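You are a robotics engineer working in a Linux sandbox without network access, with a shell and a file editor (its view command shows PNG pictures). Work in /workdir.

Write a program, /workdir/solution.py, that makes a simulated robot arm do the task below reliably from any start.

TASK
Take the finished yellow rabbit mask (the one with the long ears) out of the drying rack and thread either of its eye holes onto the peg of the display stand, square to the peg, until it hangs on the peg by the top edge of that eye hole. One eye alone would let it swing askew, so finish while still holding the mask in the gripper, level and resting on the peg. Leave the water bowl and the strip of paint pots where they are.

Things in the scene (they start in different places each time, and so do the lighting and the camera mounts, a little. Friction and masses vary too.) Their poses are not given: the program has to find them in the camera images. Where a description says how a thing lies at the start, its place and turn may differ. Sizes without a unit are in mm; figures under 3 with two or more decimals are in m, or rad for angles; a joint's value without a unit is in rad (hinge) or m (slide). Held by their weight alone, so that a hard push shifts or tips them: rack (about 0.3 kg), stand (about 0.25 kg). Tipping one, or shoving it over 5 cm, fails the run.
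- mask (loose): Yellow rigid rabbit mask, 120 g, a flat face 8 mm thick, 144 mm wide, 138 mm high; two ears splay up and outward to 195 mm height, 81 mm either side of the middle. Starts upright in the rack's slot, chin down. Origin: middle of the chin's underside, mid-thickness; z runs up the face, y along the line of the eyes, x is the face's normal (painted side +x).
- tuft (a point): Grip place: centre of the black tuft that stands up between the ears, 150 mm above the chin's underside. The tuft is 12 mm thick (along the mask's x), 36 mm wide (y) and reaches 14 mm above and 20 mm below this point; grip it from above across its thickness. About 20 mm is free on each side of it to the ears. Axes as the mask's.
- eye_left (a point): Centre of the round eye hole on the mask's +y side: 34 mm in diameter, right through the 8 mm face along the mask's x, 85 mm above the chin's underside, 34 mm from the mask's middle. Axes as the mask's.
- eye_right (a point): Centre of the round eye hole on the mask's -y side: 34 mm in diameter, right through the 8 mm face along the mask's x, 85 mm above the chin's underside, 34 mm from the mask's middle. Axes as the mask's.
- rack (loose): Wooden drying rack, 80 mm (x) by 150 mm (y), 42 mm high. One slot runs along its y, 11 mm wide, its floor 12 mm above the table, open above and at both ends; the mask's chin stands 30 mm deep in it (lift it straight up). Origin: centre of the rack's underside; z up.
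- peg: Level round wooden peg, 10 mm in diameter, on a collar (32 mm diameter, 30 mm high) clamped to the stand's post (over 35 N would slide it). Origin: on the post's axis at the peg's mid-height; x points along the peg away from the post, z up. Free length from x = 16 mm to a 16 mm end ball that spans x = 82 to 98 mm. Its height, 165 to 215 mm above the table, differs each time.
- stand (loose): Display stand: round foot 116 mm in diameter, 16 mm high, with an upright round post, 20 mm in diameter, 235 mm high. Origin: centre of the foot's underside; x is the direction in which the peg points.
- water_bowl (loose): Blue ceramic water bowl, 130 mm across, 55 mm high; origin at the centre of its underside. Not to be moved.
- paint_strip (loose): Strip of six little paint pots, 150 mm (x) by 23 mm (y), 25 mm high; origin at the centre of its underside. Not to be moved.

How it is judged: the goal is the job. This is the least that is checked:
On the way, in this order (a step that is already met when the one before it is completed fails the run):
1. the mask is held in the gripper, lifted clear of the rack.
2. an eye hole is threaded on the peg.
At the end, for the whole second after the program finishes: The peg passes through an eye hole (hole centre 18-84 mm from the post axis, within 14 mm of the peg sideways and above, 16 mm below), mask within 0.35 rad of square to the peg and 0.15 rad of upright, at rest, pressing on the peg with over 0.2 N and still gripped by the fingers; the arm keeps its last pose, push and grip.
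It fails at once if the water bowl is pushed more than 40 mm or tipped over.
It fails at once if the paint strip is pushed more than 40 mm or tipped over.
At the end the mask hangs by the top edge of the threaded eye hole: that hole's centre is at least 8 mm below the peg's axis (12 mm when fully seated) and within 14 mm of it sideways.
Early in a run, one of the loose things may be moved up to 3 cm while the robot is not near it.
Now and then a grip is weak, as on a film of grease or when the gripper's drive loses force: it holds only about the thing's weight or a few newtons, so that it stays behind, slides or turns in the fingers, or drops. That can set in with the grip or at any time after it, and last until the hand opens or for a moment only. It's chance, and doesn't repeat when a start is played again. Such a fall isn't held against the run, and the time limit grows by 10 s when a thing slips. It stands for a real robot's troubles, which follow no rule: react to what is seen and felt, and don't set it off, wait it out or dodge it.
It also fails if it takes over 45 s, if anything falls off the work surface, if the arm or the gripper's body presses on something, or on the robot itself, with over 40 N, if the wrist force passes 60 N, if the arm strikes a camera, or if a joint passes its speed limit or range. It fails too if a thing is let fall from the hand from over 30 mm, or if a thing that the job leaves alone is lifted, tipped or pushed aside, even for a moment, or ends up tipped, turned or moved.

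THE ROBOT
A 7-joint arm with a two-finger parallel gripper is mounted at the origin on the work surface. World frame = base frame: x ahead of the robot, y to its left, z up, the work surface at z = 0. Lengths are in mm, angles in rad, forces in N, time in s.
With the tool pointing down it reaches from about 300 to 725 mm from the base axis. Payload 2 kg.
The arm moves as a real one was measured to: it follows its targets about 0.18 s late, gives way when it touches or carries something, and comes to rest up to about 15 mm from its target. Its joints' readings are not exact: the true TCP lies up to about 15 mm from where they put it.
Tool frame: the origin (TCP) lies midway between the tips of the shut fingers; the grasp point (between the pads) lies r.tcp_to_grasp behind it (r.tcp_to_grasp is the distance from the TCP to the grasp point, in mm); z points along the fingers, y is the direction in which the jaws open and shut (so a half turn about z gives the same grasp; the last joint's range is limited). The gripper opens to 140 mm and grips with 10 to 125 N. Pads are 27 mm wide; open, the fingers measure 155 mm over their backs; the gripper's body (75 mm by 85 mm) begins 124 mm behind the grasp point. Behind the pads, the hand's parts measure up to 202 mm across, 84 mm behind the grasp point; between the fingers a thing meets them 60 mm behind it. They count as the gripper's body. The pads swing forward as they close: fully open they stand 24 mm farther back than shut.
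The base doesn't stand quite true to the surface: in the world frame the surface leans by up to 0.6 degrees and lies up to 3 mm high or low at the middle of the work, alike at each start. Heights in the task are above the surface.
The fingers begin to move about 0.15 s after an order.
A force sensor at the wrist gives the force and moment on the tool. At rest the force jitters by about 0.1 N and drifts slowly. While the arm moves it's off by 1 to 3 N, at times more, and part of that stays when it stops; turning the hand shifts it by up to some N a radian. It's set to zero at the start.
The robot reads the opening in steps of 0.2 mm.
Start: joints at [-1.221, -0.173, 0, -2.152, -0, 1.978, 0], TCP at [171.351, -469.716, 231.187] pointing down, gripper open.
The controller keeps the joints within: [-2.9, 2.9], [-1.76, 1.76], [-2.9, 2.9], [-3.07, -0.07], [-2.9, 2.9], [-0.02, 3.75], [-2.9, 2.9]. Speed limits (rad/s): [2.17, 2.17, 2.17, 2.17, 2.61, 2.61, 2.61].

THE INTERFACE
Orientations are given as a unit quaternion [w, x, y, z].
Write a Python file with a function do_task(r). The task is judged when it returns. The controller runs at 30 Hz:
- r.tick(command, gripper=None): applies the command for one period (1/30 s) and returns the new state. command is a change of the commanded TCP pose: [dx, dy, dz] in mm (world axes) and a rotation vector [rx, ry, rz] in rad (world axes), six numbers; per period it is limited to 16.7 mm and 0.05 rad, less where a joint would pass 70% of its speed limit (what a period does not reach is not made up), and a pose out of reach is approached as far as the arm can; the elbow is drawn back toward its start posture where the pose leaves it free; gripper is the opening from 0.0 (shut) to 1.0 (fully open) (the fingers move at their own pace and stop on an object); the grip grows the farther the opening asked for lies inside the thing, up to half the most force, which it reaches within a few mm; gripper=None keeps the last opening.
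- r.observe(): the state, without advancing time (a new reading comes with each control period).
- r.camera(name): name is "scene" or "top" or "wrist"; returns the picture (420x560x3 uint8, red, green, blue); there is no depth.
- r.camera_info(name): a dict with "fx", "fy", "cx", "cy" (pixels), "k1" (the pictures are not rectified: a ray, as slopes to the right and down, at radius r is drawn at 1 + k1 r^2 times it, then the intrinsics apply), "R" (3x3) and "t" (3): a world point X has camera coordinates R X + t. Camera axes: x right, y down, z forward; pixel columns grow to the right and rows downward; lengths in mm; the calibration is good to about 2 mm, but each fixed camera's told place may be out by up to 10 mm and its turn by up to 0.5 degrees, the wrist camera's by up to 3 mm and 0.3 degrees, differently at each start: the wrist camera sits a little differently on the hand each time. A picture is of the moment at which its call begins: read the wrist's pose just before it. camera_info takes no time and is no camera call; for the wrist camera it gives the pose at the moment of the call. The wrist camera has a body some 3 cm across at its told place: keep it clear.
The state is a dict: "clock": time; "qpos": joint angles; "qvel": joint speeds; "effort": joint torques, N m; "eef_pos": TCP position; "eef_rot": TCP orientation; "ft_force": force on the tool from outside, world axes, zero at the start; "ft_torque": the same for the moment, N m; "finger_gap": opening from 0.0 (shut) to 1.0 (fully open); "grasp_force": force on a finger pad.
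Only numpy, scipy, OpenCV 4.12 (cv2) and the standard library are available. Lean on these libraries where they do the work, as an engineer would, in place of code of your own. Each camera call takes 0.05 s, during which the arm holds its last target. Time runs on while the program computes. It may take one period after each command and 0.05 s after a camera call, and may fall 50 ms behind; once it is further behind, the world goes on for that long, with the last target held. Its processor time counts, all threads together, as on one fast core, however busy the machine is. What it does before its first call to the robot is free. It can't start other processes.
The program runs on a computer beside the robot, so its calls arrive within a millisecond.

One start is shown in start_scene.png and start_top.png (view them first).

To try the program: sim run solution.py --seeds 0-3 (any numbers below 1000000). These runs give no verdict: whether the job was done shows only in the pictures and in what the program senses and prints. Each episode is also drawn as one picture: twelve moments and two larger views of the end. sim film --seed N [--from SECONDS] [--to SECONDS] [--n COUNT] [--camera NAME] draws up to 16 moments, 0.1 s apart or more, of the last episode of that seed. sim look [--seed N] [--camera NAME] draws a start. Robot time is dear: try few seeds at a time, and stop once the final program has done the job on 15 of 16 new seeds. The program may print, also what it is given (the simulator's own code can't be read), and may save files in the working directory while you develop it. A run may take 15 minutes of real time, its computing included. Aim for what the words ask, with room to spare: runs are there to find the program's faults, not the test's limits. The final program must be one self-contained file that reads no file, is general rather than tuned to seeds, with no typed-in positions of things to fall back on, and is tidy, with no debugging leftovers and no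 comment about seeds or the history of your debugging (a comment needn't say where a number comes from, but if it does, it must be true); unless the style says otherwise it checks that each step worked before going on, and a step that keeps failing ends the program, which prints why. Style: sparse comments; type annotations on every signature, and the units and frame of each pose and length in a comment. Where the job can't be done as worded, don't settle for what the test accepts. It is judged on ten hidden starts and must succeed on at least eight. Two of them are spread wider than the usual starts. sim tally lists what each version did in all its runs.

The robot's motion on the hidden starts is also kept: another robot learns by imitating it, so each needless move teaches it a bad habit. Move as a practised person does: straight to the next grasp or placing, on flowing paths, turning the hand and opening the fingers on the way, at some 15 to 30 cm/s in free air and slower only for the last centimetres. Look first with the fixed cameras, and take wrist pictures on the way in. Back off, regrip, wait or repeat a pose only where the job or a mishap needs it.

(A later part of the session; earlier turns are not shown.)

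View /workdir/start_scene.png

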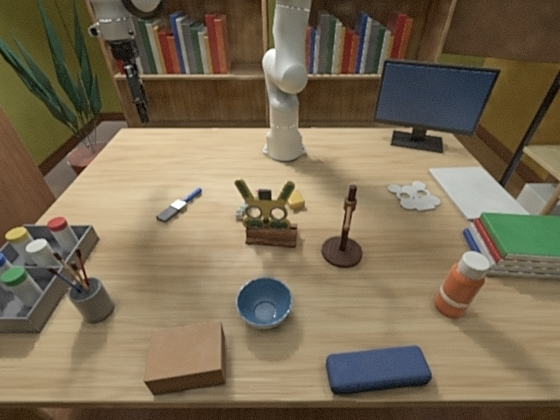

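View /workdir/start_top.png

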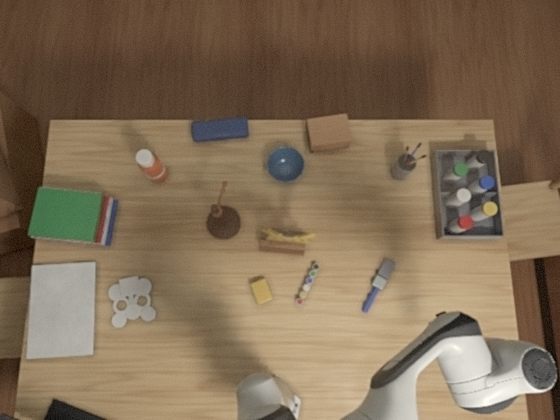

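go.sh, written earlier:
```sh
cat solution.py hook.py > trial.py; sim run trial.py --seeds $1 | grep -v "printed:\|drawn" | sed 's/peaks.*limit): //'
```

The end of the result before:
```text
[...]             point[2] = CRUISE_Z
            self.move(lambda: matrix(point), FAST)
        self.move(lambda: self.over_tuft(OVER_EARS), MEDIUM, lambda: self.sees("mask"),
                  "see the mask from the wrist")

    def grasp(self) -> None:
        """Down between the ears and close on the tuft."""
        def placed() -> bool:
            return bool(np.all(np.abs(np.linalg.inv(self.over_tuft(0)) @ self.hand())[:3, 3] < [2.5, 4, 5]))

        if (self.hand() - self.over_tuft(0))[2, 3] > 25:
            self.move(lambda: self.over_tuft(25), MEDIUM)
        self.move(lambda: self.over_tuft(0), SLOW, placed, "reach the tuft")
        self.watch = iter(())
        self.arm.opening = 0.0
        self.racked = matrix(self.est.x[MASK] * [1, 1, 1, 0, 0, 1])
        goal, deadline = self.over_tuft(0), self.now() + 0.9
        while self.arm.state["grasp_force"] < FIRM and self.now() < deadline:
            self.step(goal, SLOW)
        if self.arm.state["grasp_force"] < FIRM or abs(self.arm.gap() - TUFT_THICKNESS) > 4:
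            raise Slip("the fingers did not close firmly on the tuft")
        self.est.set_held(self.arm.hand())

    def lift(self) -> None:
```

```bash
cd /workdir && awk 'length>112' solution.py; wc -l solution.py; cat solution.py | sed -n 1,480p
```

```bash
cd /workdir && sed -n 480,1000p solution.py; cat go.sh hook.py
```

```text
949 solution.py
"""Take the rabbit mask out of its rack and hang it on the peg by one eye, still holding it.

Lengths are in mm, angles in rad, forces in N, times in s.
A pose is [x, y, z, roll, pitch, yaw] or the 4x4 matrix made from it.
Frames: "table" is the world frame laid true to the work surface; "arm" is the world frame as
the joint readings put it; "hand" sits at the TCP with the axes of a mask held upright.
"""
from collections import deque
from collections.abc import Callable, Iterator
from dataclasses import dataclass
from itertools import product
from typing import Any

import cv2
import numpy as np
from scipy.spatial.transform import Rotation

cv2.setNumThreads(1)
Array = np.ndarray

EYE_Y, EYE_Z = 34.0, 85.0  # mm, mask frame
TUFT_Z = 150.0  # mm, mask frame
TUFT_THICKNESS = 12.0  # mm
SLOT_FLOOR, RACK_TOP, POST_TOP = 12.0, 42.0, 235.0  # mm above the table
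PEG_HEIGHTS = (165.0, 215.0)  # mm above the table
PEG_TIP = 98.0  # mm along the peg frame's x
SEAT_DROP = 12.0  # mm from the peg's axis down to the centre of a seated eye
FULL_GAP = 140.0  # mm
WRIST_ABOVE = 351.0  # mm from the TCP up to the wrist's axis, hand frame


class Failure(Exception):
    """A step that cannot be completed."""


def matrix(pose: Array) -> Array:
    """Poses (..., 6) in mm and rad as matrices (..., 4, 4), in the same frame."""
    pose = np.asarray(pose, float)
    out = np.zeros(pose.shape[:-1] + (4, 4))
    out[..., :3, :3] = Rotation.from_euler("xyz", pose[..., 3:]).as_matrix()
    out[..., :3, 3] = pose[..., :3]
    out[..., 3, 3] = 1.0
    return out


def vector(frame: Array) -> Array:
    """The inverse of matrix()."""
    angles = Rotation.from_matrix(frame[..., :3, :3]).as_euler("xyz")
    return np.concatenate([frame[..., :3, 3], angles], axis=-1)


def shift(x: float = 0.0, y: float = 0.0, z: float = 0.0) -> Array:
    """A translation in mm, along the axes of the frame that it is applied to."""
    return matrix([x, y, z, 0, 0, 0])


def apply(frame: Array, points: Array) -> Array:
    """Points (n, 3) in mm, from the frames (..., 4, 4) into their parent frame."""
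    return points @ np.swapaxes(frame[..., :3, :3], -1, -2) + frame[..., None, :3, 3]


# ---------------------------------------------------------------- shapes

PALETTE = {  # typical red, green, blue
    "table": (190, 155, 115), "rim": (195, 170, 70), "face": (160, 138, 55), "green": (70, 85, 55),
    "blue": (95, 90, 90), "black": (45, 42, 40), "rack": (115, 75, 52),
    "foot": (85, 58, 48), "peg": (140, 95, 65), "hand": (50, 45, 40),
}


@dataclass
class Part:
    """A convex piece of a thing. Parts are listed from the bottom up, as cameras see them."""
    frame: str
    colour: str
    corners: Array  # mm, in `frame`
    tracked: bool = True  # an untracked part only hides others or is their background
    front: bool = False  # seen from the mask's +x side only


def box(xs: tuple, ys: tuple, zs: tuple) -> Array:
    """Corners from the extents in mm, in the part's frame."""
    return np.array(list(product(xs, ys, zs)), float)


def drum(axis: int, ends: tuple, centre: tuple, radius: float, count: int = 24) -> Array:
    """A cylinder along one axis of the part's frame; `centre` is on the other two; all mm."""
    turn = np.linspace(0, 2 * np.pi, count, endpoint=False)
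    ring = np.array(centre) + radius * np.c_[np.cos(turn), np.sin(turn)]
    return np.vstack([np.insert(ring, axis, end, axis=1) for end in ends])


def ball(centre: tuple, radius: float) -> Array:
    """A sphere in mm, in the part's frame."""
    tilts = np.linspace(-1.45, 1.45, 11)
    return np.vstack([drum(2, (centre[2] + radius * np.sin(t),), centre[:2], radius * np.cos(t), 20)
                      for t in tilts])


def mask_parts() -> list[Part]:
    """The mask, in mm in its own frame: the whole slab, its front face, then the paint."""
    parts = []
    for colour, xs in (("rim", (-4, 4)), ("face", (4,))):
        front = colour == "face"
        parts += [Part("mask", colour, corners, False, front) for corners in (
            box(xs, (-40, 40), (0, 60)), box(xs, (-54, 54), (24, 60)), box(xs, (-42, 42), (60, 130)))]
        for s in (1, -1):
            ear = np.vstack([drum(0, xs, (s * 68, 182), 13), drum(0, xs, (s * 40, 118), 13)])
            parts += [Part("mask", colour, corners, True, front) for corners in (
                drum(0, xs, (s * 54, 42), 18), drum(0, xs, (s * EYE_Y, EYE_Z), 27.5), ear)]
    paint = (4.4,)
    for s in (1, -1):
        inner_ear = np.vstack([drum(0, paint, (s * 68, 182), 8),
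                               [[*paint, s * 41.5, 141.2], [*paint, s * 56.1, 134.8]]])
        parts += [Part("mask", colour, corners, True, True) for colour, corners in (
            ("green", inner_ear),
            ("green", drum(0, paint, (s * 54, 42), 11)),
            ("green", drum(0, paint, (s * 31, 39), 18)),
            ("blue", drum(0, paint, (s * EYE_Y, EYE_Z), 23.5)),
            ("table", drum(0, paint, (s * EYE_Y, EYE_Z), 19)))]
    return parts + [Part("mask", "black", box((-5.6, 5.6), (-17.6, 17.6), (131, 163.6)))]


def finger_parts(gap: float) -> list[Part]:
    """Generous outlines of the fingers at an opening of `gap` mm, in mm in the hand frame."""
    half, back = gap / 2, 24 * (gap / FULL_GAP) ** 2
    parts = []
    for s in (1, -1):
        pad = box((s * (half - 1), s * (half + 10)), (-16, 16), (back - 2, back + 70))
        links = np.vstack([box((s * (half - 2), s * (half + 32)), (-16, 16), (back + 62,)),
                           box((s * 5, s * 75), (-22, 22), (140,))])
        parts += [Part("hand", "hand", corners, tracked=False) for corners in (pad, links)]
    return parts


MASK_PARTS = mask_parts()
RACK_PARTS = [Part("mask", "rack", box((-40, 40), (-75, 75), (-SLOT_FLOOR, 0)), False),
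              Part("mask", "rack", box((-22, 22), (-75, 75), (0, RACK_TOP - SLOT_FLOOR)), False)]
FOOT_AND_POST = [Part("stand", "foot", drum(2, (0, 16), (0, 0), 58, 48)),
                 Part("stand", "foot", drum(2, (16, POST_TOP), (0, 0), 10))]
STAND_PARTS = FOOT_AND_POST + [
    Part("peg", "peg", drum(2, (-15, 15), (0, 0), 16)),
    Part("peg", "peg", drum(0, (15, 85), (0, 0), 5)),
    Part("peg", "peg", ball((90, 0, 0), 8)),
    Part("stand", "foot", drum(2, (POST_TOP - 5, POST_TOP), (0, 0), 10))]


# ---------------------------------------------------------------- pictures

def features(rgb: Array) -> Array:
    """Brightness, redness and yellowness of an image, scaled to count about alike."""
    mix = np.float32([[1 / 3, 1 / 3, 1 / 3], [1, -1, 0], [0.5, 0.5, -1]])
    light, red, yellow = cv2.split(cv2.transform(rgb.astype(np.float32), mix))
    return cv2.merge([light / 150, 1.5 * red / (light + 25), yellow / (light + 25)])


COLOURS = dict(zip(PALETTE, features(np.array([list(PALETTE.values())]))[0]))
EDGE_STEP = 0.06  # least colour change over two pixels that counts as a full edge


def sample(image: Array, pixels: Array) -> Array:
    """Image values at pixels (a, b, 2)."""
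    return cv2.remap(image, pixels.astype(np.float32), None, cv2.INTER_LINEAR,
                     borderMode=cv2.BORDER_REPLICATE)


class View:
    """One picture with the camera's told pose and the hand's read pose at that moment."""

    def __init__(self, name: str, info: dict, rgb: Array, hand: Array, gap: float) -> None:
        self.name, self.info = name, info
        self.hand, self.gap = hand, gap  # 4x4 in the arm frame; mm
        self.told = np.eye(4)  # world to camera, mm
        self.told[:3, :3], self.told[:3, 3] = info["R"], info["t"]
        self.image = cv2.GaussianBlur(features(rgb), (0, 0), 0.7)
        self.size = np.array(rgb.shape[1::-1])

    def project(self, points: Array) -> Array:
        """Pixels of points (..., 3) in mm in the camera frame."""
        depth = np.maximum(points[..., 2], 30.0)
        x, y = points[..., 0] / depth, points[..., 1] / depth
        bend = 1 + self.info["k1"] * np.minimum(x * x + y * y, 3.0)
        return np.stack([x * bend * self.info["fx"] + self.info["cx"],
                         y * bend * self.info["fy"] + self.info["cy"]], axis=-1)


@dataclass
class Edges:
    """Samples along the visible outlines of some parts."""
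    points: Array  # mm, in their part's frame
    frames: Array  # that frame's name
    normals: Array  # outward, in the picture
    contrast: Array  # unit direction of the colour change from outside to inside

    def only(self, keep: Array) -> "Edges":
        return Edges(self.points[keep], self.frames[keep], self.normals[keep], self.contrast[keep])

    def in_camera(self, to_camera: dict[str, Array]) -> Array:
        """The points (..., n, 3) in mm in the camera frame."""
        out = np.empty(to_camera["mask"].shape[:-2] + self.points.shape)
        for frame in set(self.frames):
            out[..., self.frames == frame, :] = apply(to_camera[frame], self.points[self.frames == frame])
        return out


def outline(view: View, parts: list[Part], to_camera: dict[str, Array], frames: tuple,
            aligned: bool) -> Edges:
    """Visible edges of the parts in `frames`; `to_camera` takes each frame to the camera's, mm.

    Shading varies, so once the outline is `aligned` its brightness steps are read off the picture.
    """
    eye = np.linalg.inv(to_camera["mask"])[:3, 3]
    parts = [p for p in parts if not p.front or eye[0] > 0.25 * np.linalg.norm(eye)]
    zoom, spacing = 2, 4.0 if view.name == "wrist" else 2.5
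    labels = np.zeros(zoom * view.size[::-1], np.uint8)
    found = []
    for label, part in enumerate(parts, 1):
        pixels = view.project(apply(to_camera[part.frame], part.corners))
        hull = cv2.convexHull(pixels.astype(np.float32), returnPoints=False).ravel()
        cv2.fillConvexPoly(labels, np.round(pixels[hull] * zoom * 16).astype(np.int32), label, shift=4)
        if not part.tracked or part.frame not in frames:
            continue
        loop = np.r_[hull, hull[0]]
        sides = np.diff(pixels[loop], axis=0)
        lengths = np.linalg.norm(sides, axis=1) + 1e-9
        ends = np.cumsum(lengths)
        along = np.arange(spacing / 2, ends[-1], spacing)
        side = np.searchsorted(ends, along)
        left = ((ends[side] - along) / lengths[side])[:, None]
        points = part.corners[loop[side]] * left + part.corners[loop[side + 1]] * (1 - left)
        normals = sides[side, ::-1] * [1, -1] / lengths[side, None]
        found.append(np.c_[points, normals, np.full(len(side), label)])
    rows = np.vstack(found + [np.empty((0, 6))])
    own = rows[:, 5].astype(int)
    names = np.array(["table"] + [p.colour for p in parts])
    owners = np.array([""] + [p.frame for p in parts])[own]
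    edges = Edges(rows[:, :3], owners, rows[:, 3:5], np.zeros((len(rows), 3)))
    pixels = view.project(edges.in_camera(to_camera))

    def label_at(offset: float) -> Array:
        spot = np.round(zoom * np.clip(pixels + offset * edges.normals, 0, view.size - 1)).astype(int)
        return labels[spot[:, 1], spot[:, 0]]

    inside, outside = label_at(-0.8), label_at(1.0)
    colours = np.array([COLOURS[name] for name in names])
    change = colours[own] - colours[outside]
    if aligned and len(own):
        light = sample(view.image, pixels + np.array([-1.3, 1.3])[:, None, None] * edges.normals)[..., 0]
        group = np.unique(own * 256 + outside, return_inverse=True)[1]
        steps = np.bincount(group, light[0] - light[1])[group]
        change[:, 0] = (2 * steps + 2 * change[:, 0]) / (np.bincount(group)[group] + 2)
    edges.contrast = change / (np.linalg.norm(change, axis=1, keepdims=True) + 1e-9)
    return edges.only((names[inside] == names[own]) & (outside < own) & (names[outside] != names[own])
                      & np.all((pixels > 4) & (pixels < view.size - 5), axis=1))


def find_edges(view: View, edges: Edges, pixels: Array, reach: float) -> tuple[Array, Array]:
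    """Per sample at `pixels`: px along its normal to the edge within `reach` px, and its weight."""
    offsets = np.arange(-reach - 1, reach + 1.01, 0.5)
    line = sample(view.image, pixels[:, None] + offsets[:, None] * edges.normals[:, None])
    line = np.einsum("nkc,nc->nk", line, edges.contrast)
    step, offsets = line[:, :-4] - line[:, 4:], offsets[3:-3]
    before, at, after = step[:, :-2], step[:, 1:-1], step[:, 2:]
    peak = np.where((at >= before) & (at > after), at, 0)
    between = np.clip(0.25 * (after - before) / np.maximum(2 * at - before - after, 1e-6), -1, 1)
    best = np.arange(len(peak)), np.argmax(peak * np.exp(-(offsets / reach) ** 2), axis=1)
    return (offsets + between)[best], np.clip(peak[best] / EDGE_STEP, 0, 1) ** 2


# ---------------------------------------------------------------- estimate

# Six numbers each, mm and rad: the mask (table frame, or hand frame while held), the peg
# (table frame), and the errors of the hand's read pose and of each camera's told pose.
MASK, PEG, HAND = slice(0, 6), slice(6, 12), slice(12, 18)
CAMERAS = {"scene": slice(18, 24), "top": slice(24, 30), "wrist": slice(30, 36)}
NUDGES = np.tile([0.1, 0.1, 0.1, 1e-4, 1e-4, 1e-4], 6)
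FRAMES = {"mask": ("mask",), "stand": ("stand", "peg")}
EDGE_SPREAD = 1.5  # px, wide because neighbouring samples err together
EDGE_BIAS = 0.5  # px
DRIFT = (0.15, 0.0008)  # mm and rad that the readings' error drifts per root mm of travel
FEWEST_EDGES = 25
GOOD_FIT = 0.45  # share of an outline that must lie on edges of the picture


def grid(**reach_and_step: tuple) -> Array:
    """Pose changes (n, 6), mm and rad, on a grid over the named pose entries."""
    axes = [reach_and_step.get(name, (0, 1)) for name in ("x", "y", "z", "roll", "pitch", "yaw")]
    ticks = [step * np.arange(-round(reach / step), round(reach / step) + 1) for reach, step in axes]
    return np.stack(np.meshgrid(*ticks), axis=-1).reshape(-1, 6).astype(float)


class Estimate:
    """An iterated Kalman filter that lays the things' outlines on the edges in the pictures."""

    def __init__(self) -> None:
        self.x = np.zeros(36)
        self.cov = np.zeros((36, 36))
        self.loosen(MASK, [30, 30, 1, 0.01, 0.03, 0.2])
        self.loosen(PEG, [30, 30, 15, 0, 0, 0.2])
        self.loosen(HAND, [8] * 3 + [0.012] * 3)
        for name, entries in CAMERAS.items():
            self.loosen(entries, [2] * 3 + [0.003] * 3 if name == "wrist" else [6] * 3 + [0.007] * 3)
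        self.held = False
        self.stand_parts = STAND_PARTS
        self.last_hand: Array | None = None  # 4x4, arm frame

    def loosen(self, entries: slice, spread: list[float]) -> None:
        """Add uncertainty, in mm and rad, to one pose of the state."""
        self.cov[entries, entries] += np.diag(np.square(spread))

    @staticmethod
    def arm_to_table(x: Array, hand: Array) -> Array:
        """The correction (..., 4, 4) of the readings about `hand` (4x4, mm, arm frame)."""
        return shift(*hand[:3, 3]) @ matrix(x[..., HAND]) @ shift(*-hand[:3, 3])

    def to_camera(self, x: Array, view: View) -> dict[str, Array]:
        """Each part frame in the camera frame, (..., 4, 4) in mm, for the states x."""
        correction = self.arm_to_table(x, view.hand)
        camera = matrix(x[..., CAMERAS[view.name]]) @ view.told
        if view.name == "wrist":
            camera = camera @ np.linalg.inv(correction)
        hand = camera @ correction @ view.hand
        return {"hand": hand, "mask": (hand if self.held else camera) @ matrix(x[..., MASK]),
                "peg": camera @ matrix(x[..., PEG]),
                "stand": camera @ matrix(x[..., PEG] * [1, 1, 0, 1, 1, 1])}

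    def edges(self, x: Array, view: View, frames: tuple, aligned: bool = False) -> Edges:
        rack = [] if self.held else RACK_PARTS
        parts = self.stand_parts + rack + MASK_PARTS + finger_parts(view.gap)
        edges = outline(view, parts, self.to_camera(x, view), frames, aligned)
        in_slot = (edges.frames == "mask") & (edges.points[:, 2] < RACK_TOP - SLOT_FLOOR + 6)
        return edges if self.held else edges.only(~in_slot)

    def scores(self, x: Array, view: View, frames: tuple, changes: Array, blur: float) -> Array:
        """How well the outline fits for each change (mm, rad) of the pose that places `frames`."""
        edges = self.edges(x, view, frames)
        nearness = -1e-4 * np.linalg.norm(changes * [1, 1, 1, 100, 100, 100], axis=1)
        if len(edges.points) < FEWEST_EDGES:
            return nearness
        edges = edges.only(np.linspace(0, len(edges.points) - 1, 70).astype(int))
        entries, anchor = (MASK, "mask") if "mask" in frames else (PEG, "peg")
        poses = x[entries] + changes
        own = {"mask": matrix(poses), "peg": matrix(poses), "stand": matrix(poses * [1, 1, 0, 1, 1, 1])}
        parent = self.to_camera(x, view)[anchor] @ np.linalg.inv(matrix(x[entries]))
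        pixels = view.project(edges.in_camera({name: parent @ pose for name, pose in own.items()}))
        image = cv2.GaussianBlur(view.image, (0, 0), blur)
        across = (1 + blur) * edges.normals
        step = np.einsum("hnc,nc->hn", sample(image, pixels - across) - sample(image, pixels + across),
                         edges.contrast)
        return np.tanh(step / (3 * EDGE_STEP)).mean(axis=1) + nearness

    def refine(self, x: Array, cov: Array, view: View, frames: tuple,
               rough: bool) -> tuple[Array, Array, float]:
        """Update from the first guess x; returns the state, its covariance and the fit (0 to 1)."""
        reaches = (10, 8, 6, 4, 3) if view.name == "wrist" else (4, 3, 3, 2.5, 2)  # px
        for round_, reach in enumerate(reaches[0 if rough else 2:]):
            if round_ in (0, 3 if rough else 1):
                edges = self.edges(x, view, frames, aligned=round_ > 0)
            if len(edges.points) < FEWEST_EDGES:
                return x, cov, 0.0
            states = np.vstack([x, x + np.diag(NUDGES)])
            pixels = view.project(edges.in_camera(self.to_camera(states, view)))
            slope = np.einsum("knc,nc->nk", pixels[1:] - pixels[0], edges.normals) / NUDGES
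            miss, strength = find_edges(view, edges, pixels[0], reach)
            move = np.zeros_like(x)
            for width in (reach, reach / 2):
                left = miss - slope @ move
                weight = strength / (1 + (left / width) ** 2) ** 2 / EDGE_SPREAD ** 2
                # Blur moves all edges in or out alike; that share of the misses is discounted.
                common = weight @ slope / (weight.sum() + EDGE_BIAS ** -2)
                weighted = (slope - common).T * weight
                information = weighted @ slope
                updated = np.linalg.solve(np.eye(len(x)) + cov @ information, cov)
                move = self.x - x + updated @ (weighted @ miss + information @ (x - self.x))
            x = x + move
        on_edge = strength * (np.abs(miss - slope @ move) < 1.3)
        fit = on_edge.mean()
        if view.name == "wrist" and "peg" in frames:
            on_peg, on_shaft = edges.frames == "peg", np.abs(edges.points[:, 0] - 50) < 33
            for piece in (on_peg & on_shaft, on_peg & ~on_shaft):
                fit = min(fit, on_edge[piece].sum() / max(piece.sum(), 10))
        return x, (updated + updated.T) / 2, float(fit)

    def follow_hand(self, hand: Array) -> None:
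        """Let the readings' error drift with the travel up to `hand` (4x4, mm, arm frame)."""
        if self.last_hand is not None:
            moved = vector(np.linalg.inv(self.last_hand) @ hand)
            travel = np.linalg.norm(moved[:3]) + 100 * np.linalg.norm(moved[3:])
            about_wrist = np.eye(6)
            about_wrist[:3, 3:] = np.cross(WRIST_ABOVE * hand[:3, 2], np.eye(3)).T
            drift = about_wrist * np.repeat(DRIFT, 3)
            self.cov[HAND, HAND] += (travel + 1) * drift @ drift.T
        self.last_hand = hand

    def hand(self, read: Array) -> Array:
        """The hand in the table frame from its pose in the arm frame, 4x4 in mm."""
        return self.arm_to_table(self.x, read) @ read

    def reading(self, hand: Array) -> Array:
        """The inverse of hand()."""
        return np.linalg.inv(self.arm_to_table(self.x, shift(*-self.x[HAND][:3]) @ hand)) @ hand

    def set_held(self, read: Array) -> None:
        """Take the mask's pose into the hand frame, flat between the pads; `read` as in hand()."""
        self.follow_hand(read)
        states = np.vstack([self.x, self.x + np.diag(NUDGES)])
        hand = self.arm_to_table(states, read) @ read
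        states[:, MASK] = vector(np.linalg.inv(hand) @ matrix(states[:, MASK])) * [0, 1, 1, 1, 0, 0]
        slope = (states[1:] - states[0]).T / NUDGES
        self.x, self.cov, self.held = states[0], slope @ self.cov @ slope.T, True
        self.loosen(MASK, [0.5, 1, 1, 0.01, 0.004, 0.004])

    def set_racked(self, mask: Array) -> None:
        """Expect the mask in the rack, near the pose `mask` (4x4, mm, table frame)."""
        self.x[MASK], self.held = vector(mask), False
        self.cov[MASK, :] = self.cov[:, MASK] = 0
        self.loosen(MASK, [6, 8, 1, 0.02, 0.06, 0.05])

    def has_moved(self, x: Array, view: View, frame: str, cell: float) -> bool:
        """Whether the state x, found on a grid of `cell` mm, is too far off for errors to explain."""
        states = np.vstack([self.x, x, self.x + np.diag(NUDGES)])
        places = self.to_camera(states, view)[frame][:, :3, 3]
        slope, away = (places[2:] - places[0]).T / NUDGES, places[1] - places[0]
        spread = slope @ self.cov @ slope.T + (cell ** 2 / 2 + 2) * np.eye(3)
        return bool(away @ np.linalg.solve(spread, away) > 9)

    def track(self, view: View, thing: str, reach: float) -> float:
        """Find the thing within `reach` mm of where it is expected; a good fit is taken in."""
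        self.follow_hand(view.hand)
        frames, entries = FRAMES[thing], MASK if thing == "mask" else PEG
        x, cov = self.x.copy(), self.cov.copy()
        in_hand, rough = thing == "mask" and self.held, reach > 25
        if reach > 0:
            cell = reach / 10
            if in_hand:
                changes = grid(y=(0.4 * reach, cell), z=(0.8 * reach, cell), roll=(reach / 90, cell / 70))
                changes[:, 1:3] += TUFT_Z * np.c_[np.sin(changes[:, 3]), 1 - np.cos(changes[:, 3])]
            else:
                changes = grid(x=(reach, cell), y=(reach, cell))
            depth = self.to_camera(x, view)[frames[-1]][2, 3]
            blur = max(0.8, 0.5 * cell * view.info["fx"] / max(depth, 250))
            change = changes[np.argmax(self.scores(x, view, frames, changes, blur))]
            x[entries] += change
            if self.has_moved(x, view, frames[-1], cell):
                spread = [0, 10, 10, 0.1, 0, 0] if in_hand else [20, 20, 0, 0, 0, 0.1]
                cov[entries, entries] += np.diag(np.square(spread))
        if rough and thing == "stand" and view.name == "wrist":
            cov[PEG, PEG] += np.diag(np.square([0, 0, 2, 0, 0, 0.03]))
        x, cov, fit = self.refine(x, cov, view, frames, rough)
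        if fit >= GOOD_FIT:
            self.x, self.cov = x, cov
        return fit


def footprints(top: View, thing: str) -> list[Array]:
    """Likeliest places [x, y, yaw] (mm, rad, world) of the mask's rack or the stand's foot."""
    cell, height = 6.0, 16.0  # mm
    xs, ys = np.meshgrid(np.arange(150, 900, cell), np.arange(-650, 650, cell), indexing="ij")
    plane = sample(top.image, top.project(apply(top.told, np.dstack([xs, ys, np.full_like(xs, height)]))))
    light, red, yellow = cv2.split(plane / np.median(plane, axis=(0, 1)))
    u, v = np.mgrid[-17:18, -17:18] * cell
    if thing == "mask":
        signal, yaws = np.clip(red + yellow - 2, 0, 0.6), np.arange(-1.5, 1.51, 0.1)
        outside = [np.maximum(np.abs(u * np.cos(a) + v * np.sin(a)) - 40,
                              np.abs(v * np.cos(a) - u * np.sin(a)) - 80) for a in yaws]
    else:
        signal, yaws = np.clip(1 - light, 0, 0.45) * np.clip(red, 0, 1), np.zeros(1)
        outside = [np.hypot(u, v) - 58]
    bands = [(away < 0, (away > 0) & (away < 20)) for away in outside]
    responses = np.array([cv2.filter2D(signal, -1, a / a.sum() - b / b.sum()) for a, b in bands])
    best = responses.max(axis=0) * (np.abs(np.hypot(xs, ys) - 525) < 275)
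    peaks = np.argwhere(best == cv2.dilate(best, np.ones((15, 15))))
    peaks = sorted(map(tuple, peaks), key=lambda at: -best[at])[:3]
    return [np.array([xs[i, j], ys[i, j], yaws[np.argmax(responses[:, i, j])]]) for i, j in peaks]


def find_mask(est: Estimate, scene: View, top: View) -> float:
    """Search the table for the mask in its rack; returns the fit in the better view."""
    changes = grid(x=(42, 6), y=(42, 6), yaw=(0.13, 0.13))
    tries = []
```

```text
    tries = []
    for (x, y, yaw), turn in product(footprints(top, "mask"), (-0.39, 0, 0.39)):
        est.x[MASK] = [x, y, SLOT_FLOOR, 0, 0, yaw + turn]
        scores = [est.scores(est.x, view, FRAMES["mask"], changes, 1.0) for view in (scene, top)]
        tries.append((scores[0].max() + scores[1].max(), est.x[MASK] + changes[np.argmax(scores[1])]))
    est.x[MASK] = max(tries, key=lambda t: t[0])[1]
    return max(est.track(top, "mask", 0), est.track(scene, "mask", 45))


def find_stand(est: Estimate, scene: View, top: View) -> float:
    """Search the table for the stand, then the post for the peg; returns the mean fit."""
    est.stand_parts = FOOT_AND_POST
    changes = grid(x=(45, 5), y=(45, 5))
    tries = []
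    for x, y, _ in footprints(top, "stand"):
        est.x[PEG] = [x, y, np.mean(PEG_HEIGHTS), 0, 0, 0]
        scores = [est.scores(est.x, view, ("stand",), changes, 1.0) for view in (scene, top)]
        tries.append((scores[0].max() + scores[1].max(), est.x[PEG] + changes[np.argmax(scores[0])]))
    est.x[PEG] = max(tries, key=lambda t: t[0])[1]
    est.track(scene, "stand", 0)
    est.track(top, "stand", 45)
    est.stand_parts = STAND_PARTS
    est.x[PEG] = search_peg(est, (scene, top), np.arange(-1.5, 1.51, 0.3))
    return sum(est.track(view, "stand", 0) for view in (top, scene)) / 2


def search_peg(est: Estimate, views: tuple, yaws: Array) -> Array:
    """The peg's best pose on the post (mm, rad, table frame): first its yaw, then its height."""
    x = est.x.copy()
    x[PEG][2] = np.mean(PEG_HEIGHTS)
    for entry, starts, changes in ((5, yaws, grid(z=(30, 3), yaw=(0.15, 0.03))),
                                   (2, np.linspace(*PEG_HEIGHTS, 6), grid(z=(6, 1.5), yaw=(0.12, 0.02)))):
        tries = []
        for start in starts:
            x[PEG][entry] = start
            scores = sum(est.scores(x, view, ("peg",), changes, 1.2 if view.name == "wrist" else 0.6)
                         for view in views)
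            tries.append((scores.max(), x[PEG] + changes[np.argmax(scores)]))
        x[PEG] = max(tries, key=lambda t: t[0])[1]
    return x[PEG]


def track_peg_anew(est: Estimate, wrist: View) -> float:
    """Look for the peg at any height and somewhat turned; only a clearly good fit is kept."""
    before = est.x.copy(), est.cov.copy()
    est.x[PEG] = search_peg(est, (wrist,), est.x[PEG][5] + np.array([-0.3, 0, 0.3]))
    est.loosen(PEG, [0, 0, 8, 0, 0, 0.1])
    fit = est.track(wrist, "stand", 30)
    if fit < GOOD_FIT + 0.1:
        est.x, est.cov = before
        return 0.0
    return fit


# ---------------------------------------------------------------- motion

PERIOD = 1 / 30  # s
MAX_ERROR = np.repeat([12.0, 0.06], 3)  # mm and rad of lag that the feedback answers
FAST, MEDIUM, SLOW = 270.0, 150.0, 70.0  # mm/s
TURN_RATE = 1.1  # rad/s
MAX_STEP = (14.0, 0.048)  # mm and rad per period
MAX_PUSH = 16.0  # N
SHOULDER = np.array([0.0, 0.0, 333.0])  # mm, arm frame
WRIST_BEHIND, WRIST_REACH = 88.0, 700.0  # mm: from the tool's axis; at most from the shoulder


def within_reach(hand: Array) -> Array:
    """Lean the hand (4x4, mm, table frame) about its TCP as far as a long reach needs."""
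    outward = hand[:3, 3] * [1, 1, 0] / np.hypot(*hand[:2, 3])
    leans = Rotation.from_rotvec(np.outer(np.linspace(0, 0.3, 61), np.cross(outward, [0, 0, 1])))
    wrists = hand[:3, 3] + leans.apply(WRIST_ABOVE * hand[:3, 2] - WRIST_BEHIND * outward)
    too_far = np.linalg.norm(wrists - SHOULDER, axis=1) > WRIST_REACH
    leaned = hand.copy()
    leaned[:3, :3] = leans[min(int(too_far.sum()), 60)].as_matrix() @ hand[:3, :3]
    return leaned


class Arm:
    """Leads a marker toward goals, smooths its path and makes the arm follow that path."""

    def __init__(self, r: Any) -> None:
        self.r = r
        self.state = r.observe()
        self.opening: float | None = None
        self.forces: deque = deque(maxlen=5)
        self.force_zero = np.zeros(3)  # N, follows the sensor's shift as the hand turns
        self.set_side(1)

    def set_side(self, side: int) -> None:
        """Choose the half turn of the tool that puts the wrist camera on the hand's +y or -y."""
        self.side = side
        self.tool_to_hand = np.array([[0, -side, 0], [-side, 0, 0], [0, 0, -1.0]])
        self.restart()

    def restart(self) -> None:
        """Begin a new path where the hand is."""
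        self.marker = vector(self.hand())  # mm and rad, arm frame
        self.trail = deque([self.marker] * 14, maxlen=14)
        self.path = deque([self.marker] * 9, maxlen=9)  # the arm trails about 0.2 s behind this
        self.owed = np.zeros(6)  # mm and rad not yet commanded
        self.error = np.zeros(6)  # mm and rad
        self.time = self.r.observe()["clock"]

    def hand(self) -> Array:
        """The hand's pose as read, 4x4 in mm, arm frame."""
        frame = shift(*self.state["eef_pos"])
        tool = Rotation.from_quat(self.state["eef_rot"], scalar_first=True)
        frame[:3, :3] = tool.as_matrix() @ self.tool_to_hand
        return frame

    def gap(self) -> float:
        """The finger opening in mm."""
        return FULL_GAP * self.state["finger_gap"]

    def force(self) -> Array:
        """The smoothed force on the tool in N, world axes."""
        return np.mean(self.forces, axis=0)

    def look(self, name: str) -> View:
        self.state = self.r.observe()
        info = self.r.camera_info(name)
        return View(name, info, self.r.camera(name), self.hand(), self.gap())

    def halt(self) -> None:
        """Bring the marker back to where the smoothed path has got to."""
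        self.marker = self.path[-1]
        self.trail.extend([self.marker] * len(self.trail))

    def step(self, goal: Array, speed: float, sink: float | None = None) -> bool:
        """One period toward `goal` (pose in mm and rad, arm frame) at `speed` mm/s.

        `sink`, in mm per period, takes over the height. Returns whether the marker has arrived.
        """
        self.state = self.r.observe()
        missed = int(np.clip(round((self.state["clock"] - self.time) / PERIOD), 0, 2))
        self.time = max(self.time + missed * PERIOD, self.state["clock"] - PERIOD / 2) + PERIOD
        self.path.extend([self.path[-1]] * missed)
        for _ in range(1 + missed):
            left = goal - self.marker
            periods = max(np.linalg.norm(left[:3]) / speed, np.linalg.norm(left[3:]) / TURN_RATE) / PERIOD
            self.marker = self.marker + left / max(periods, 1.0)
            self.trail.append(self.marker)
        smooth = np.average(self.trail, axis=0, weights=np.hanning(len(self.trail) + 2)[1:-1])
        expected = np.mean(list(self.path)[:-2], axis=0)
        error = np.clip(difference(matrix(expected), self.hand()), -MAX_ERROR, MAX_ERROR)
        error *= np.interp(np.linalg.norm((smooth - self.path[0])[:3]), [25, 60], [1.0, 0.3])
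        self.owed += difference(matrix(smooth), matrix(self.path[-1]))
        self.owed += 0.45 * (error - self.error) + 0.11 * (1 + missed) * error
        self.error = error
        self.path.append(smooth)
        if sink is not None:
            self.owed[2] = -sink
        command = self.owed / max(1.0, *np.linalg.norm(self.owed.reshape(2, 3), axis=1) / MAX_STEP)
        self.owed = self.owed - command
        self.tick(command)
        return periods <= 1.0

    def tick(self, command: Array) -> None:
        """Change the target by `command` (mm and rad, world axes) without any correction."""
        self.state = self.r.tick(command, self.opening)
        self.forces.append(self.state["ft_force"])
        self.force_zero += 0.03 * (self.force() - self.force_zero)
        if np.linalg.norm(self.force() - self.force_zero) > MAX_PUSH:
            raise Failure("the hand ran into something")


def difference(a: Array, b: Array) -> Array:
    """The move [mm, rotation vector in rad] from b to a, both 4x4, along their parent's axes."""
    return np.r_[a[:3, 3] - b[:3, 3], Rotation.from_matrix(a[:3, :3] @ b[:3, :3].T).as_rotvec()]


# ---------------------------------------------------------------- the job

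OPEN_GAP = 48.0  # mm
GRIP_Z = TUFT_Z - 4  # mm, mask frame: where the grasp point goes
OVER_EARS = 82.0  # mm above the grip at which the fingertips clear the ears
FIRM = 25.0  # N on a pad
CRUISE_Z = POST_TOP + 50  # mm, TCP above the table
GATE_X, HANG_X = PEG_TIP + 18, 50.0  # mm, the eye along the peg frame's x
PRESS = 3.0  # N on the peg
LEVEL = 0.1  # rad from upright
ATTEMPTS = 4


class Slip(Exception):
    """The mask is not, or no longer, well held."""


class Job:
    """The steps of the task. `watch` takes and digests pictures, a little in each period."""

    def __init__(self, r: Any) -> None:
        self.arm, self.est = Arm(r), Estimate()
        self.grip = shift(z=GRIP_Z - r.tcp_to_grasp)  # the hand in the mask frame, mm
        self.watch: Iterator = iter(())
        self.seen = {"mask": -np.inf, "stand": -np.inf}  # s, last good picture from close by
        self.racked = np.eye(4)  # the mask as it stood when gripped, mm, table frame

    def now(self) -> float:
        return self.arm.state["clock"]

    def sees(self, thing: str) -> bool:
        return self.now() - self.seen[thing] < 1.0

    def hand(self) -> Array:
        """The hand, 4x4 in mm, table frame."""
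        return self.est.hand(self.arm.hand())

    def eye_in_hand(self) -> Array:
        """The held mask's eye under the wrist camera, 4x4 in mm, hand frame."""
        return matrix(self.est.x[MASK]) @ shift(y=self.arm.side * EYE_Y, z=EYE_Z)

    def eye(self, in_hand: Array | None = None) -> Array:
        """That eye's pose in mm and rad in the peg frame; `in_hand` overrides eye_in_hand()."""
        in_hand = self.eye_in_hand() if in_hand is None else in_hand
        return vector(np.linalg.inv(matrix(self.est.x[PEG])) @ self.hand() @ in_hand)

    def over_tuft(self, height: float) -> Array:
        """The hand `height` mm above its grip on the racked mask, 4x4 in mm, table frame."""
        pose = self.est.x[MASK].copy()
        pose[4] = np.clip(pose[4], -0.03, 0.03)  # the fingers will right a mask that leans
        return shift(z=height) @ matrix(vector(matrix(pose) @ self.grip) * [1, 1, 1, 0, 0, 1])

    def eye_at(self, x: float, y: float, z: float, in_hand: Array | None = None) -> Array:
        """The hand (4x4, mm, table frame) that has the eye at x, y, z mm in the peg frame."""
        in_hand = self.eye_in_hand() if in_hand is None else in_hand
        target = matrix(self.est.x[PEG]) @ shift(x, y, z)
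        hand = within_reach(target @ np.linalg.inv(in_hand))
        return shift(*target[:3, 3] - (hand @ in_hand)[:3, 3]) @ hand

    def attend(self) -> None:
        """What is done in every period besides moving."""
        if self.est.held and self.arm.gap() < TUFT_THICKNESS / 2:
            raise Slip("the mask left the fingers")
        next(self.watch, None)

    def step(self, goal: Array, speed: float, sink: float | None = None) -> bool:
        """One period toward the hand pose `goal` (4x4, mm, table frame) at `speed` mm/s."""
        arrived = self.arm.step(vector(self.est.reading(goal)), speed, sink)
        self.attend()
        return arrived

    def move(self, goal: Callable[[], Array], speed: float,
             until: Callable[[], bool] = lambda: True, what: str = "") -> None:
        """Head for `goal` (hand, 4x4, mm, table frame) at `speed` mm/s and stay `until` true."""
        while not self.step(goal(), speed):
            pass
        deadline = self.now() + 4.0
        while not until():
            if self.now() > deadline:
                raise Failure(f"could not {what}")
            self.step(goal(), speed)

    def pause(self, seconds: float) -> Iterator:
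        end = self.now() + seconds
        yield
        while self.now() < end:
            yield

    def note(self, thing: str, fit: float) -> bool:
        """Record a good sighting."""
        if fit >= GOOD_FIT:
            self.seen[thing] = self.now()
        return fit >= GOOD_FIT

    def watch_rack(self) -> Iterator:
        """Wrist pictures of the mask on the way in; the scene camera helps if they miss it."""
        while True:
            away = (self.hand() @ shift(y=self.arm.side * 35) - self.over_tuft(0))[:3, 3]
            if np.hypot(*away[:2]) < 90 and (away[2] > 25 or not self.sees("mask")):
                fit = self.est.track(self.arm.look("wrist"), "mask", 20 if self.sees("mask") else 55)
                if not self.note("mask", fit) and not self.sees("mask"):
                    yield
                    self.est.track(self.arm.look("scene"), "mask", 45)
                yield from self.pause(0.25)
            else:
                yield

    def watch_carry(self) -> Iterator:
        """Wrist and scene pictures in turn, of the held mask and of the stand."""
        close_looks, last_fit = 0, 0.0
        while True:
            view = self.arm.look("wrist")
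            self.est.loosen(MASK, [0, 0.7, 0.7, 0.006, 0, 0])
            fit = self.est.track(view, "mask", 0)
            in_place = self.note("mask", fit) and fit > last_fit - 0.2
            last_fit = fit
            if not in_place:
                self.est.loosen(MASK, [0, 5, 5, 0.05, 0, 0])
            along, aside = self.eye()[0], abs(self.eye()[1])
            if aside < 125:
                yield
                fit = self.est.track(view, "stand", 12 if close_looks > 1 and self.sees("stand") else 40)
                if fit < GOOD_FIT and aside < 70 and along > PEG_TIP + 10 and not self.sees("stand"):
                    fit = track_peg_anew(self.est, view)
                close_looks += self.note("stand", fit)
            yield from self.pause(0.2 if in_place else 0)
            view = self.arm.look("scene")
            self.note("mask", self.est.track(view, "mask", 12 if in_place else 40))
            yield
            if aside > 125:
                self.est.track(view, "stand", 40)
            yield from self.pause(0.15)

    def survey(self) -> None:
        """Find both things with the fixed cameras and choose how to turn the hand."""
        for _ in range(ATTEMPTS):
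            self.est = Estimate()
            scene, top = self.arm.look("scene"), self.arm.look("top")
            if find_mask(self.est, scene, top) >= GOOD_FIT and find_stand(self.est, scene, top) >= GOOD_FIT:
                break
        else:
            raise Failure("could not find the mask and the stand")
        mask, peg = self.est.x[MASK], self.est.x[PEG]
        # The camera should lead on the way to the peg, if the last joint's range allows it.
        side = -1 if (np.linalg.inv(matrix(peg)) @ matrix(mask))[1, 3] > 0 else 1
        last_joint = [side * (np.arctan2(p[1], p[0]) - p[5]) + np.pi / 2 for p in (mask, peg)]
        self.arm.set_side(side if max(last_joint) < 2.75 else -side)
        self.est.last_hand = None

    def approach(self) -> None:
        """Cross over to the rack above the post's height, turning the hand on the way."""
        start, end = vector(self.hand()), vector(self.over_tuft(0))
        length = np.linalg.norm((end - start)[:2])
        self.arm.opening = OPEN_GAP / FULL_GAP
        self.watch = self.watch_rack()
        for share in (min(90 / length, 0.4), max(1 - 45 / length, 0.6)):
            point = start + share * (end - start)
            point[2] = CRUISE_Z
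            self.move(lambda: matrix(point), FAST)
        self.move(lambda: self.over_tuft(OVER_EARS), MEDIUM, lambda: self.sees("mask"),
                  "see the mask from the wrist")

    def grasp(self) -> None:
        """Down between the ears and close on the tuft."""
        def placed() -> bool:
            return bool(np.all(np.abs(np.linalg.inv(self.over_tuft(0)) @ self.hand())[:3, 3] < [2.5, 4, 5]))

        if (self.hand() - self.over_tuft(0))[2, 3] > 25:
            self.move(lambda: self.over_tuft(25), MEDIUM)
        self.move(lambda: self.over_tuft(0), SLOW, placed, "reach the tuft")
        self.watch = iter(())
        self.arm.opening = 0.0
        self.racked = matrix(self.est.x[MASK] * [1, 1, 1, 0, 0, 1])
        goal, deadline = self.over_tuft(0), self.now() + 0.9
        while self.arm.state["grasp_force"] < FIRM and self.now() < deadline:
            self.step(goal, SLOW)
        if self.arm.state["grasp_force"] < FIRM or abs(self.arm.gap() - TUFT_THICKNESS) > 4:
            raise Slip("the fingers did not close firmly on the tuft")
        self.est.set_held(self.arm.hand())

    def lift(self) -> None:
        """Straight up out of the slot, with room for the mask to slide in the fingers."""
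        above = shift(z=RACK_TOP - SLOT_FLOOR + 42) @ self.hand()
        self.watch = self.watch_carry()
        self.move(lambda: above, MEDIUM)

    def carry(self) -> None:
        """Round the peg's end until the eye is lined up in front of the ball."""
        x, y = self.eye()[:2]
        wide = np.copysign(110 if self.arm.side * y < 0 else 180, y)  # mm; clears the leading ear
        if abs(y) < abs(wide):
            wide = y if x > GATE_X else wide
            self.move(lambda: self.eye_at(x, wide, 0), MEDIUM)
        self.move(lambda: self.eye_at(GATE_X + 18, wide, 0), FAST)
        self.move(lambda: self.eye_at(GATE_X + 16, 0.2 * wide, 0), MEDIUM)
        self.move(lambda: self.eye_at(GATE_X + 10, 0, 0), SLOW)
        self.move(lambda: self.eye_at(GATE_X, 0, 0), SLOW / 3,
                  lambda: np.hypot(*self.eye()[1:3]) < 3 and self.sees("stand") and self.sees("mask"),
                  "line the eye up with the peg")

    def thread(self) -> None:
        """Along the peg, coming down as the ball is left behind."""
        in_hand = self.eye_in_hand()

        def along(x: float, z: float) -> Array:
            """As eye_at(); a mask that slides onto the peg is neither lifted off nor pressed on."""
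            slid = (in_hand - self.eye_in_hand())[2, 3]
            return self.eye_at(x, 0, max(z, slid + 1 - SEAT_DROP), in_hand)

        self.move(lambda: along(70, 0), SLOW)
        self.move(lambda: along(HANG_X, 4.5 - SEAT_DROP), SLOW, lambda: self.eye()[0] < HANG_X + 7,
                  "slide the mask along the peg")

    def press(self) -> None:
        """Sink until the peg pushes back; a grip that gives way is pressed only lightly."""
        free, in_hand = self.arm.force()[2], self.eye_in_hand()
        loaded_at = -np.inf  # mm, the eye's height in the peg frame when the push set in
        steady, touched, deadline = 0, False, self.now() + 5.0
        while steady < 9:
            if self.now() > deadline:
                raise Failure("could not rest the mask on the peg")
            push, height = self.arm.force()[2] - free, self.eye(in_hand)[2]
            if height > 5 - SEAT_DROP and push < 2 * PRESS:
                push = 0.0  # too high for contact: the sensor's error
            loaded_at = max(loaded_at, height) if push > 1.2 else -np.inf
            touched = touched or push > 1.0 or height < -SEAT_DROP
            gave_way = height < max(loaded_at - 1.5, -SEAT_DROP - 6)
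            bearing = gave_way or PRESS - 0.7 < push < PRESS + 2.5
            steady = steady + 1 if bearing else 0
            sink = 0.0 if bearing else np.clip(0.2 * (PRESS - push), -0.2, 0.45)
            if touched:  # steering sideways now would drag the stand
                self.arm.tick(np.array([0, 0, -sink, 0, 0, 0]))
                self.attend()
            else:
                self.step(self.eye_at(HANG_X, 0, -SEAT_DROP), SLOW, sink)

    def level(self) -> None:
        """Lift a mask that has turned in the fingers off the peg and set it upright."""
        self.arm.restart()
        raised = shift(z=SEAT_DROP - 2) @ self.hand()
        self.move(lambda: raised, SLOW, lambda: (raised - self.hand())[2, 3] < 4, "lift the mask off the peg")
        self.move(lambda: self.eye_at(HANG_X, 0, 0), SLOW / 8,
                  lambda: abs(self.eye()[3]) < LEVEL / 3 and abs(self.eye()[1]) < 2, "level the mask")
        self.move(lambda: self.eye_at(HANG_X, 0, 4.5 - SEAT_DROP), SLOW / 2, lambda: self.eye()[2] < -4,
                  "lower the mask")

    def seat(self) -> None:
        """Rest the mask on the peg, upright."""
        for _ in range(ATTEMPTS):
            self.press()
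            if abs(self.eye()[3]) < LEVEL:
                return
            self.level()
        raise Failure("the mask keeps turning in the fingers")

    def verify(self) -> None:
        """Check in the latest pictures that the eye hangs on the peg, square to it."""
        x, y, z, _, pitch, yaw = self.eye()
        hanging = 25 < x < 78 and abs(y) < 8 and -SEAT_DROP - 7 < z < 5 - SEAT_DROP
        if not (hanging and abs(pitch) < LEVEL and abs(yaw) < 0.25 and self.sees("mask")):
            raise Failure("the mask does not hang properly on the peg")

    def let_go(self) -> None:
        """Open the fingers and go back over the mask, if it has stayed behind in the rack."""
        self.arm.halt()
        self.arm.opening = OPEN_GAP / FULL_GAP
        self.est.set_racked(self.racked)
        self.seen["mask"], self.watch = -np.inf, iter(())
        here = self.est.hand(matrix(self.arm.marker))
        self.move(lambda: here, SLOW, lambda: self.arm.gap() > OPEN_GAP - 5, "open the fingers")
        if all(self.est.track(self.arm.look(name), "mask", 30) < GOOD_FIT for name in ("scene", "wrist")):
            raise Failure("the mask fell outside the rack, where its tuft cannot be gripped")
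        self.watch = self.watch_rack()
        away = (here - self.over_tuft(0))[:3, 3]
        height = away[2] if np.hypot(*away[:2]) < 20 else max(away[2], OVER_EARS)
        self.move(lambda: shift(z=height - away[2]) @ here, MEDIUM)
        self.move(lambda: self.over_tuft(height), MEDIUM, lambda: self.sees("mask"), "see the mask again")


def do_task(r: Any) -> None:
    job = Job(r)
    try:
        job.survey()
        job.approach()
        for _ in range(ATTEMPTS):
            try:
                job.grasp()
                job.lift()
                job.carry()
                job.thread()
                job.seat()
                job.verify()
                return
            except Slip as slip:
                print(f"Slip: {slip}.")
                job.let_go()
        raise Failure("the grip kept failing")
    except Failure as failure:
        print(f"Stopped: {failure}.")
cat solution.py hook.py > trial.py; sim run trial.py --seeds $1 | grep -v "printed:\|drawn" | sed 's/peaks.*limit): //'

import pickle as _p, time as _t, os as _os
_L=dict(ticks=[],looks=[],tracks=[],marks=[])
_J=[]
def _wrap(cls,name,after):
    f=getattr(cls,name)
    def g(self,*a,**k):
        out=f(self,*a,**k);after(self,out,*a);return out
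    setattr(cls,name,g)
_wrap(Job,'__init__',lambda s,o,*a:_J.append(s))
def _v(s,o,name,info,rgb,hand,gap): s.idx=len(_L['looks']);_L['looks'].append((name,info,rgb,hand,gap))
_wrap(View,'__init__',_v)
_wrap(Estimate,'track',lambda s,o,v,th,reach,*a:_L['tracks'].append(dict(t=_J[0].now(),idx=v.idx,thing=th,reach=reach,fit=o,x=s.x.copy(),cov=s.cov.copy(),held=s.held)))
_wrap(Arm,'tick',lambda s,o,*a:_L['ticks'].append((s.state,s.path[-1],np.mean(list(s.path)[1:-1],axis=0),s.hand(),_J[0].est.x.copy(),_J[0].est.held,s.side)))
def _mark(n):
    f=getattr(Job,n)
    def g(self,*a,**k):
        _L['marks'].append((n,round(self.now(),2)))
        try: return f(self,*a,**k)
        except Exception as e:
            _L['marks'].append((repr(e),round(self.now(),2)));raise
    setattr(Job,n,g)
for _n in ('survey','approach','grasp','lift','carry','thread','seat','recover','put_back','let_go','verify'):
    if hasattr(Job,_n): _mark(_n)
def _claim():
    for k in range(1000):
        try: open('logs/%03d.pkl'%k,'x').close();return k
        except FileExistsError: pass
_do=do_task
def do_task(r):
    try: _do(r)
    finally:
        j=_J[0];k=_claim();np.set_printoptions(precision=2,suppress=True,linewidth=170)
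        print('log',k,'side',j.arm.side,_L['marks'])
        H=[t for t in _L['ticks'] if t[5]]
        if H and "seat" in dict(_L["marks"]):
            tf=np.array([[*(matrix(t[4][:6])@[0,0,150,1])[1:3],t[4][3]*57] for t in H])
            def _e(t):
                e=Estimate();e.x=t[4];return (np.linalg.inv(matrix(t[4][PEG]))@e.hand(t[3])@matrix(t[4][:6])@shift(y=t[6]*34,z=85))[:3,3]
            E=np.array([_e(t) for t in H]);m=(E[:,0]<102)&(E[:,0]>78)&(abs(E[:,1])<30)
            Fz=np.array([t[0]['ft_force'][2] for t in H]);n=sum(t[0]['clock']<dict(_L['marks']).get('seat',0) for t in H)
            print('eye',j.eye() if j.est.held else 0,'slide',np.ptp(tf,axis=0),'minG %.0f'%min(t[0]['grasp_force'] for t in H),'ballmiss',abs(E[m,1:]).max(0) if m.any() else None,'dF %.1f'%(Fz[-5:].mean()-Fz[n-12:n].mean()),'peg',j.est.x[[6,7,8,11]])
        print('low',' '.join('%.1f:%s%s%d'%(t['t'],_L['looks'][t['idx']][0][0],t['thing'][0],100*t['fit']) for t in _L['tracks'] if t['fit']<.55))
        _p.dump(_L,open('logs/%03d.pkl'%k,'wb'))
```

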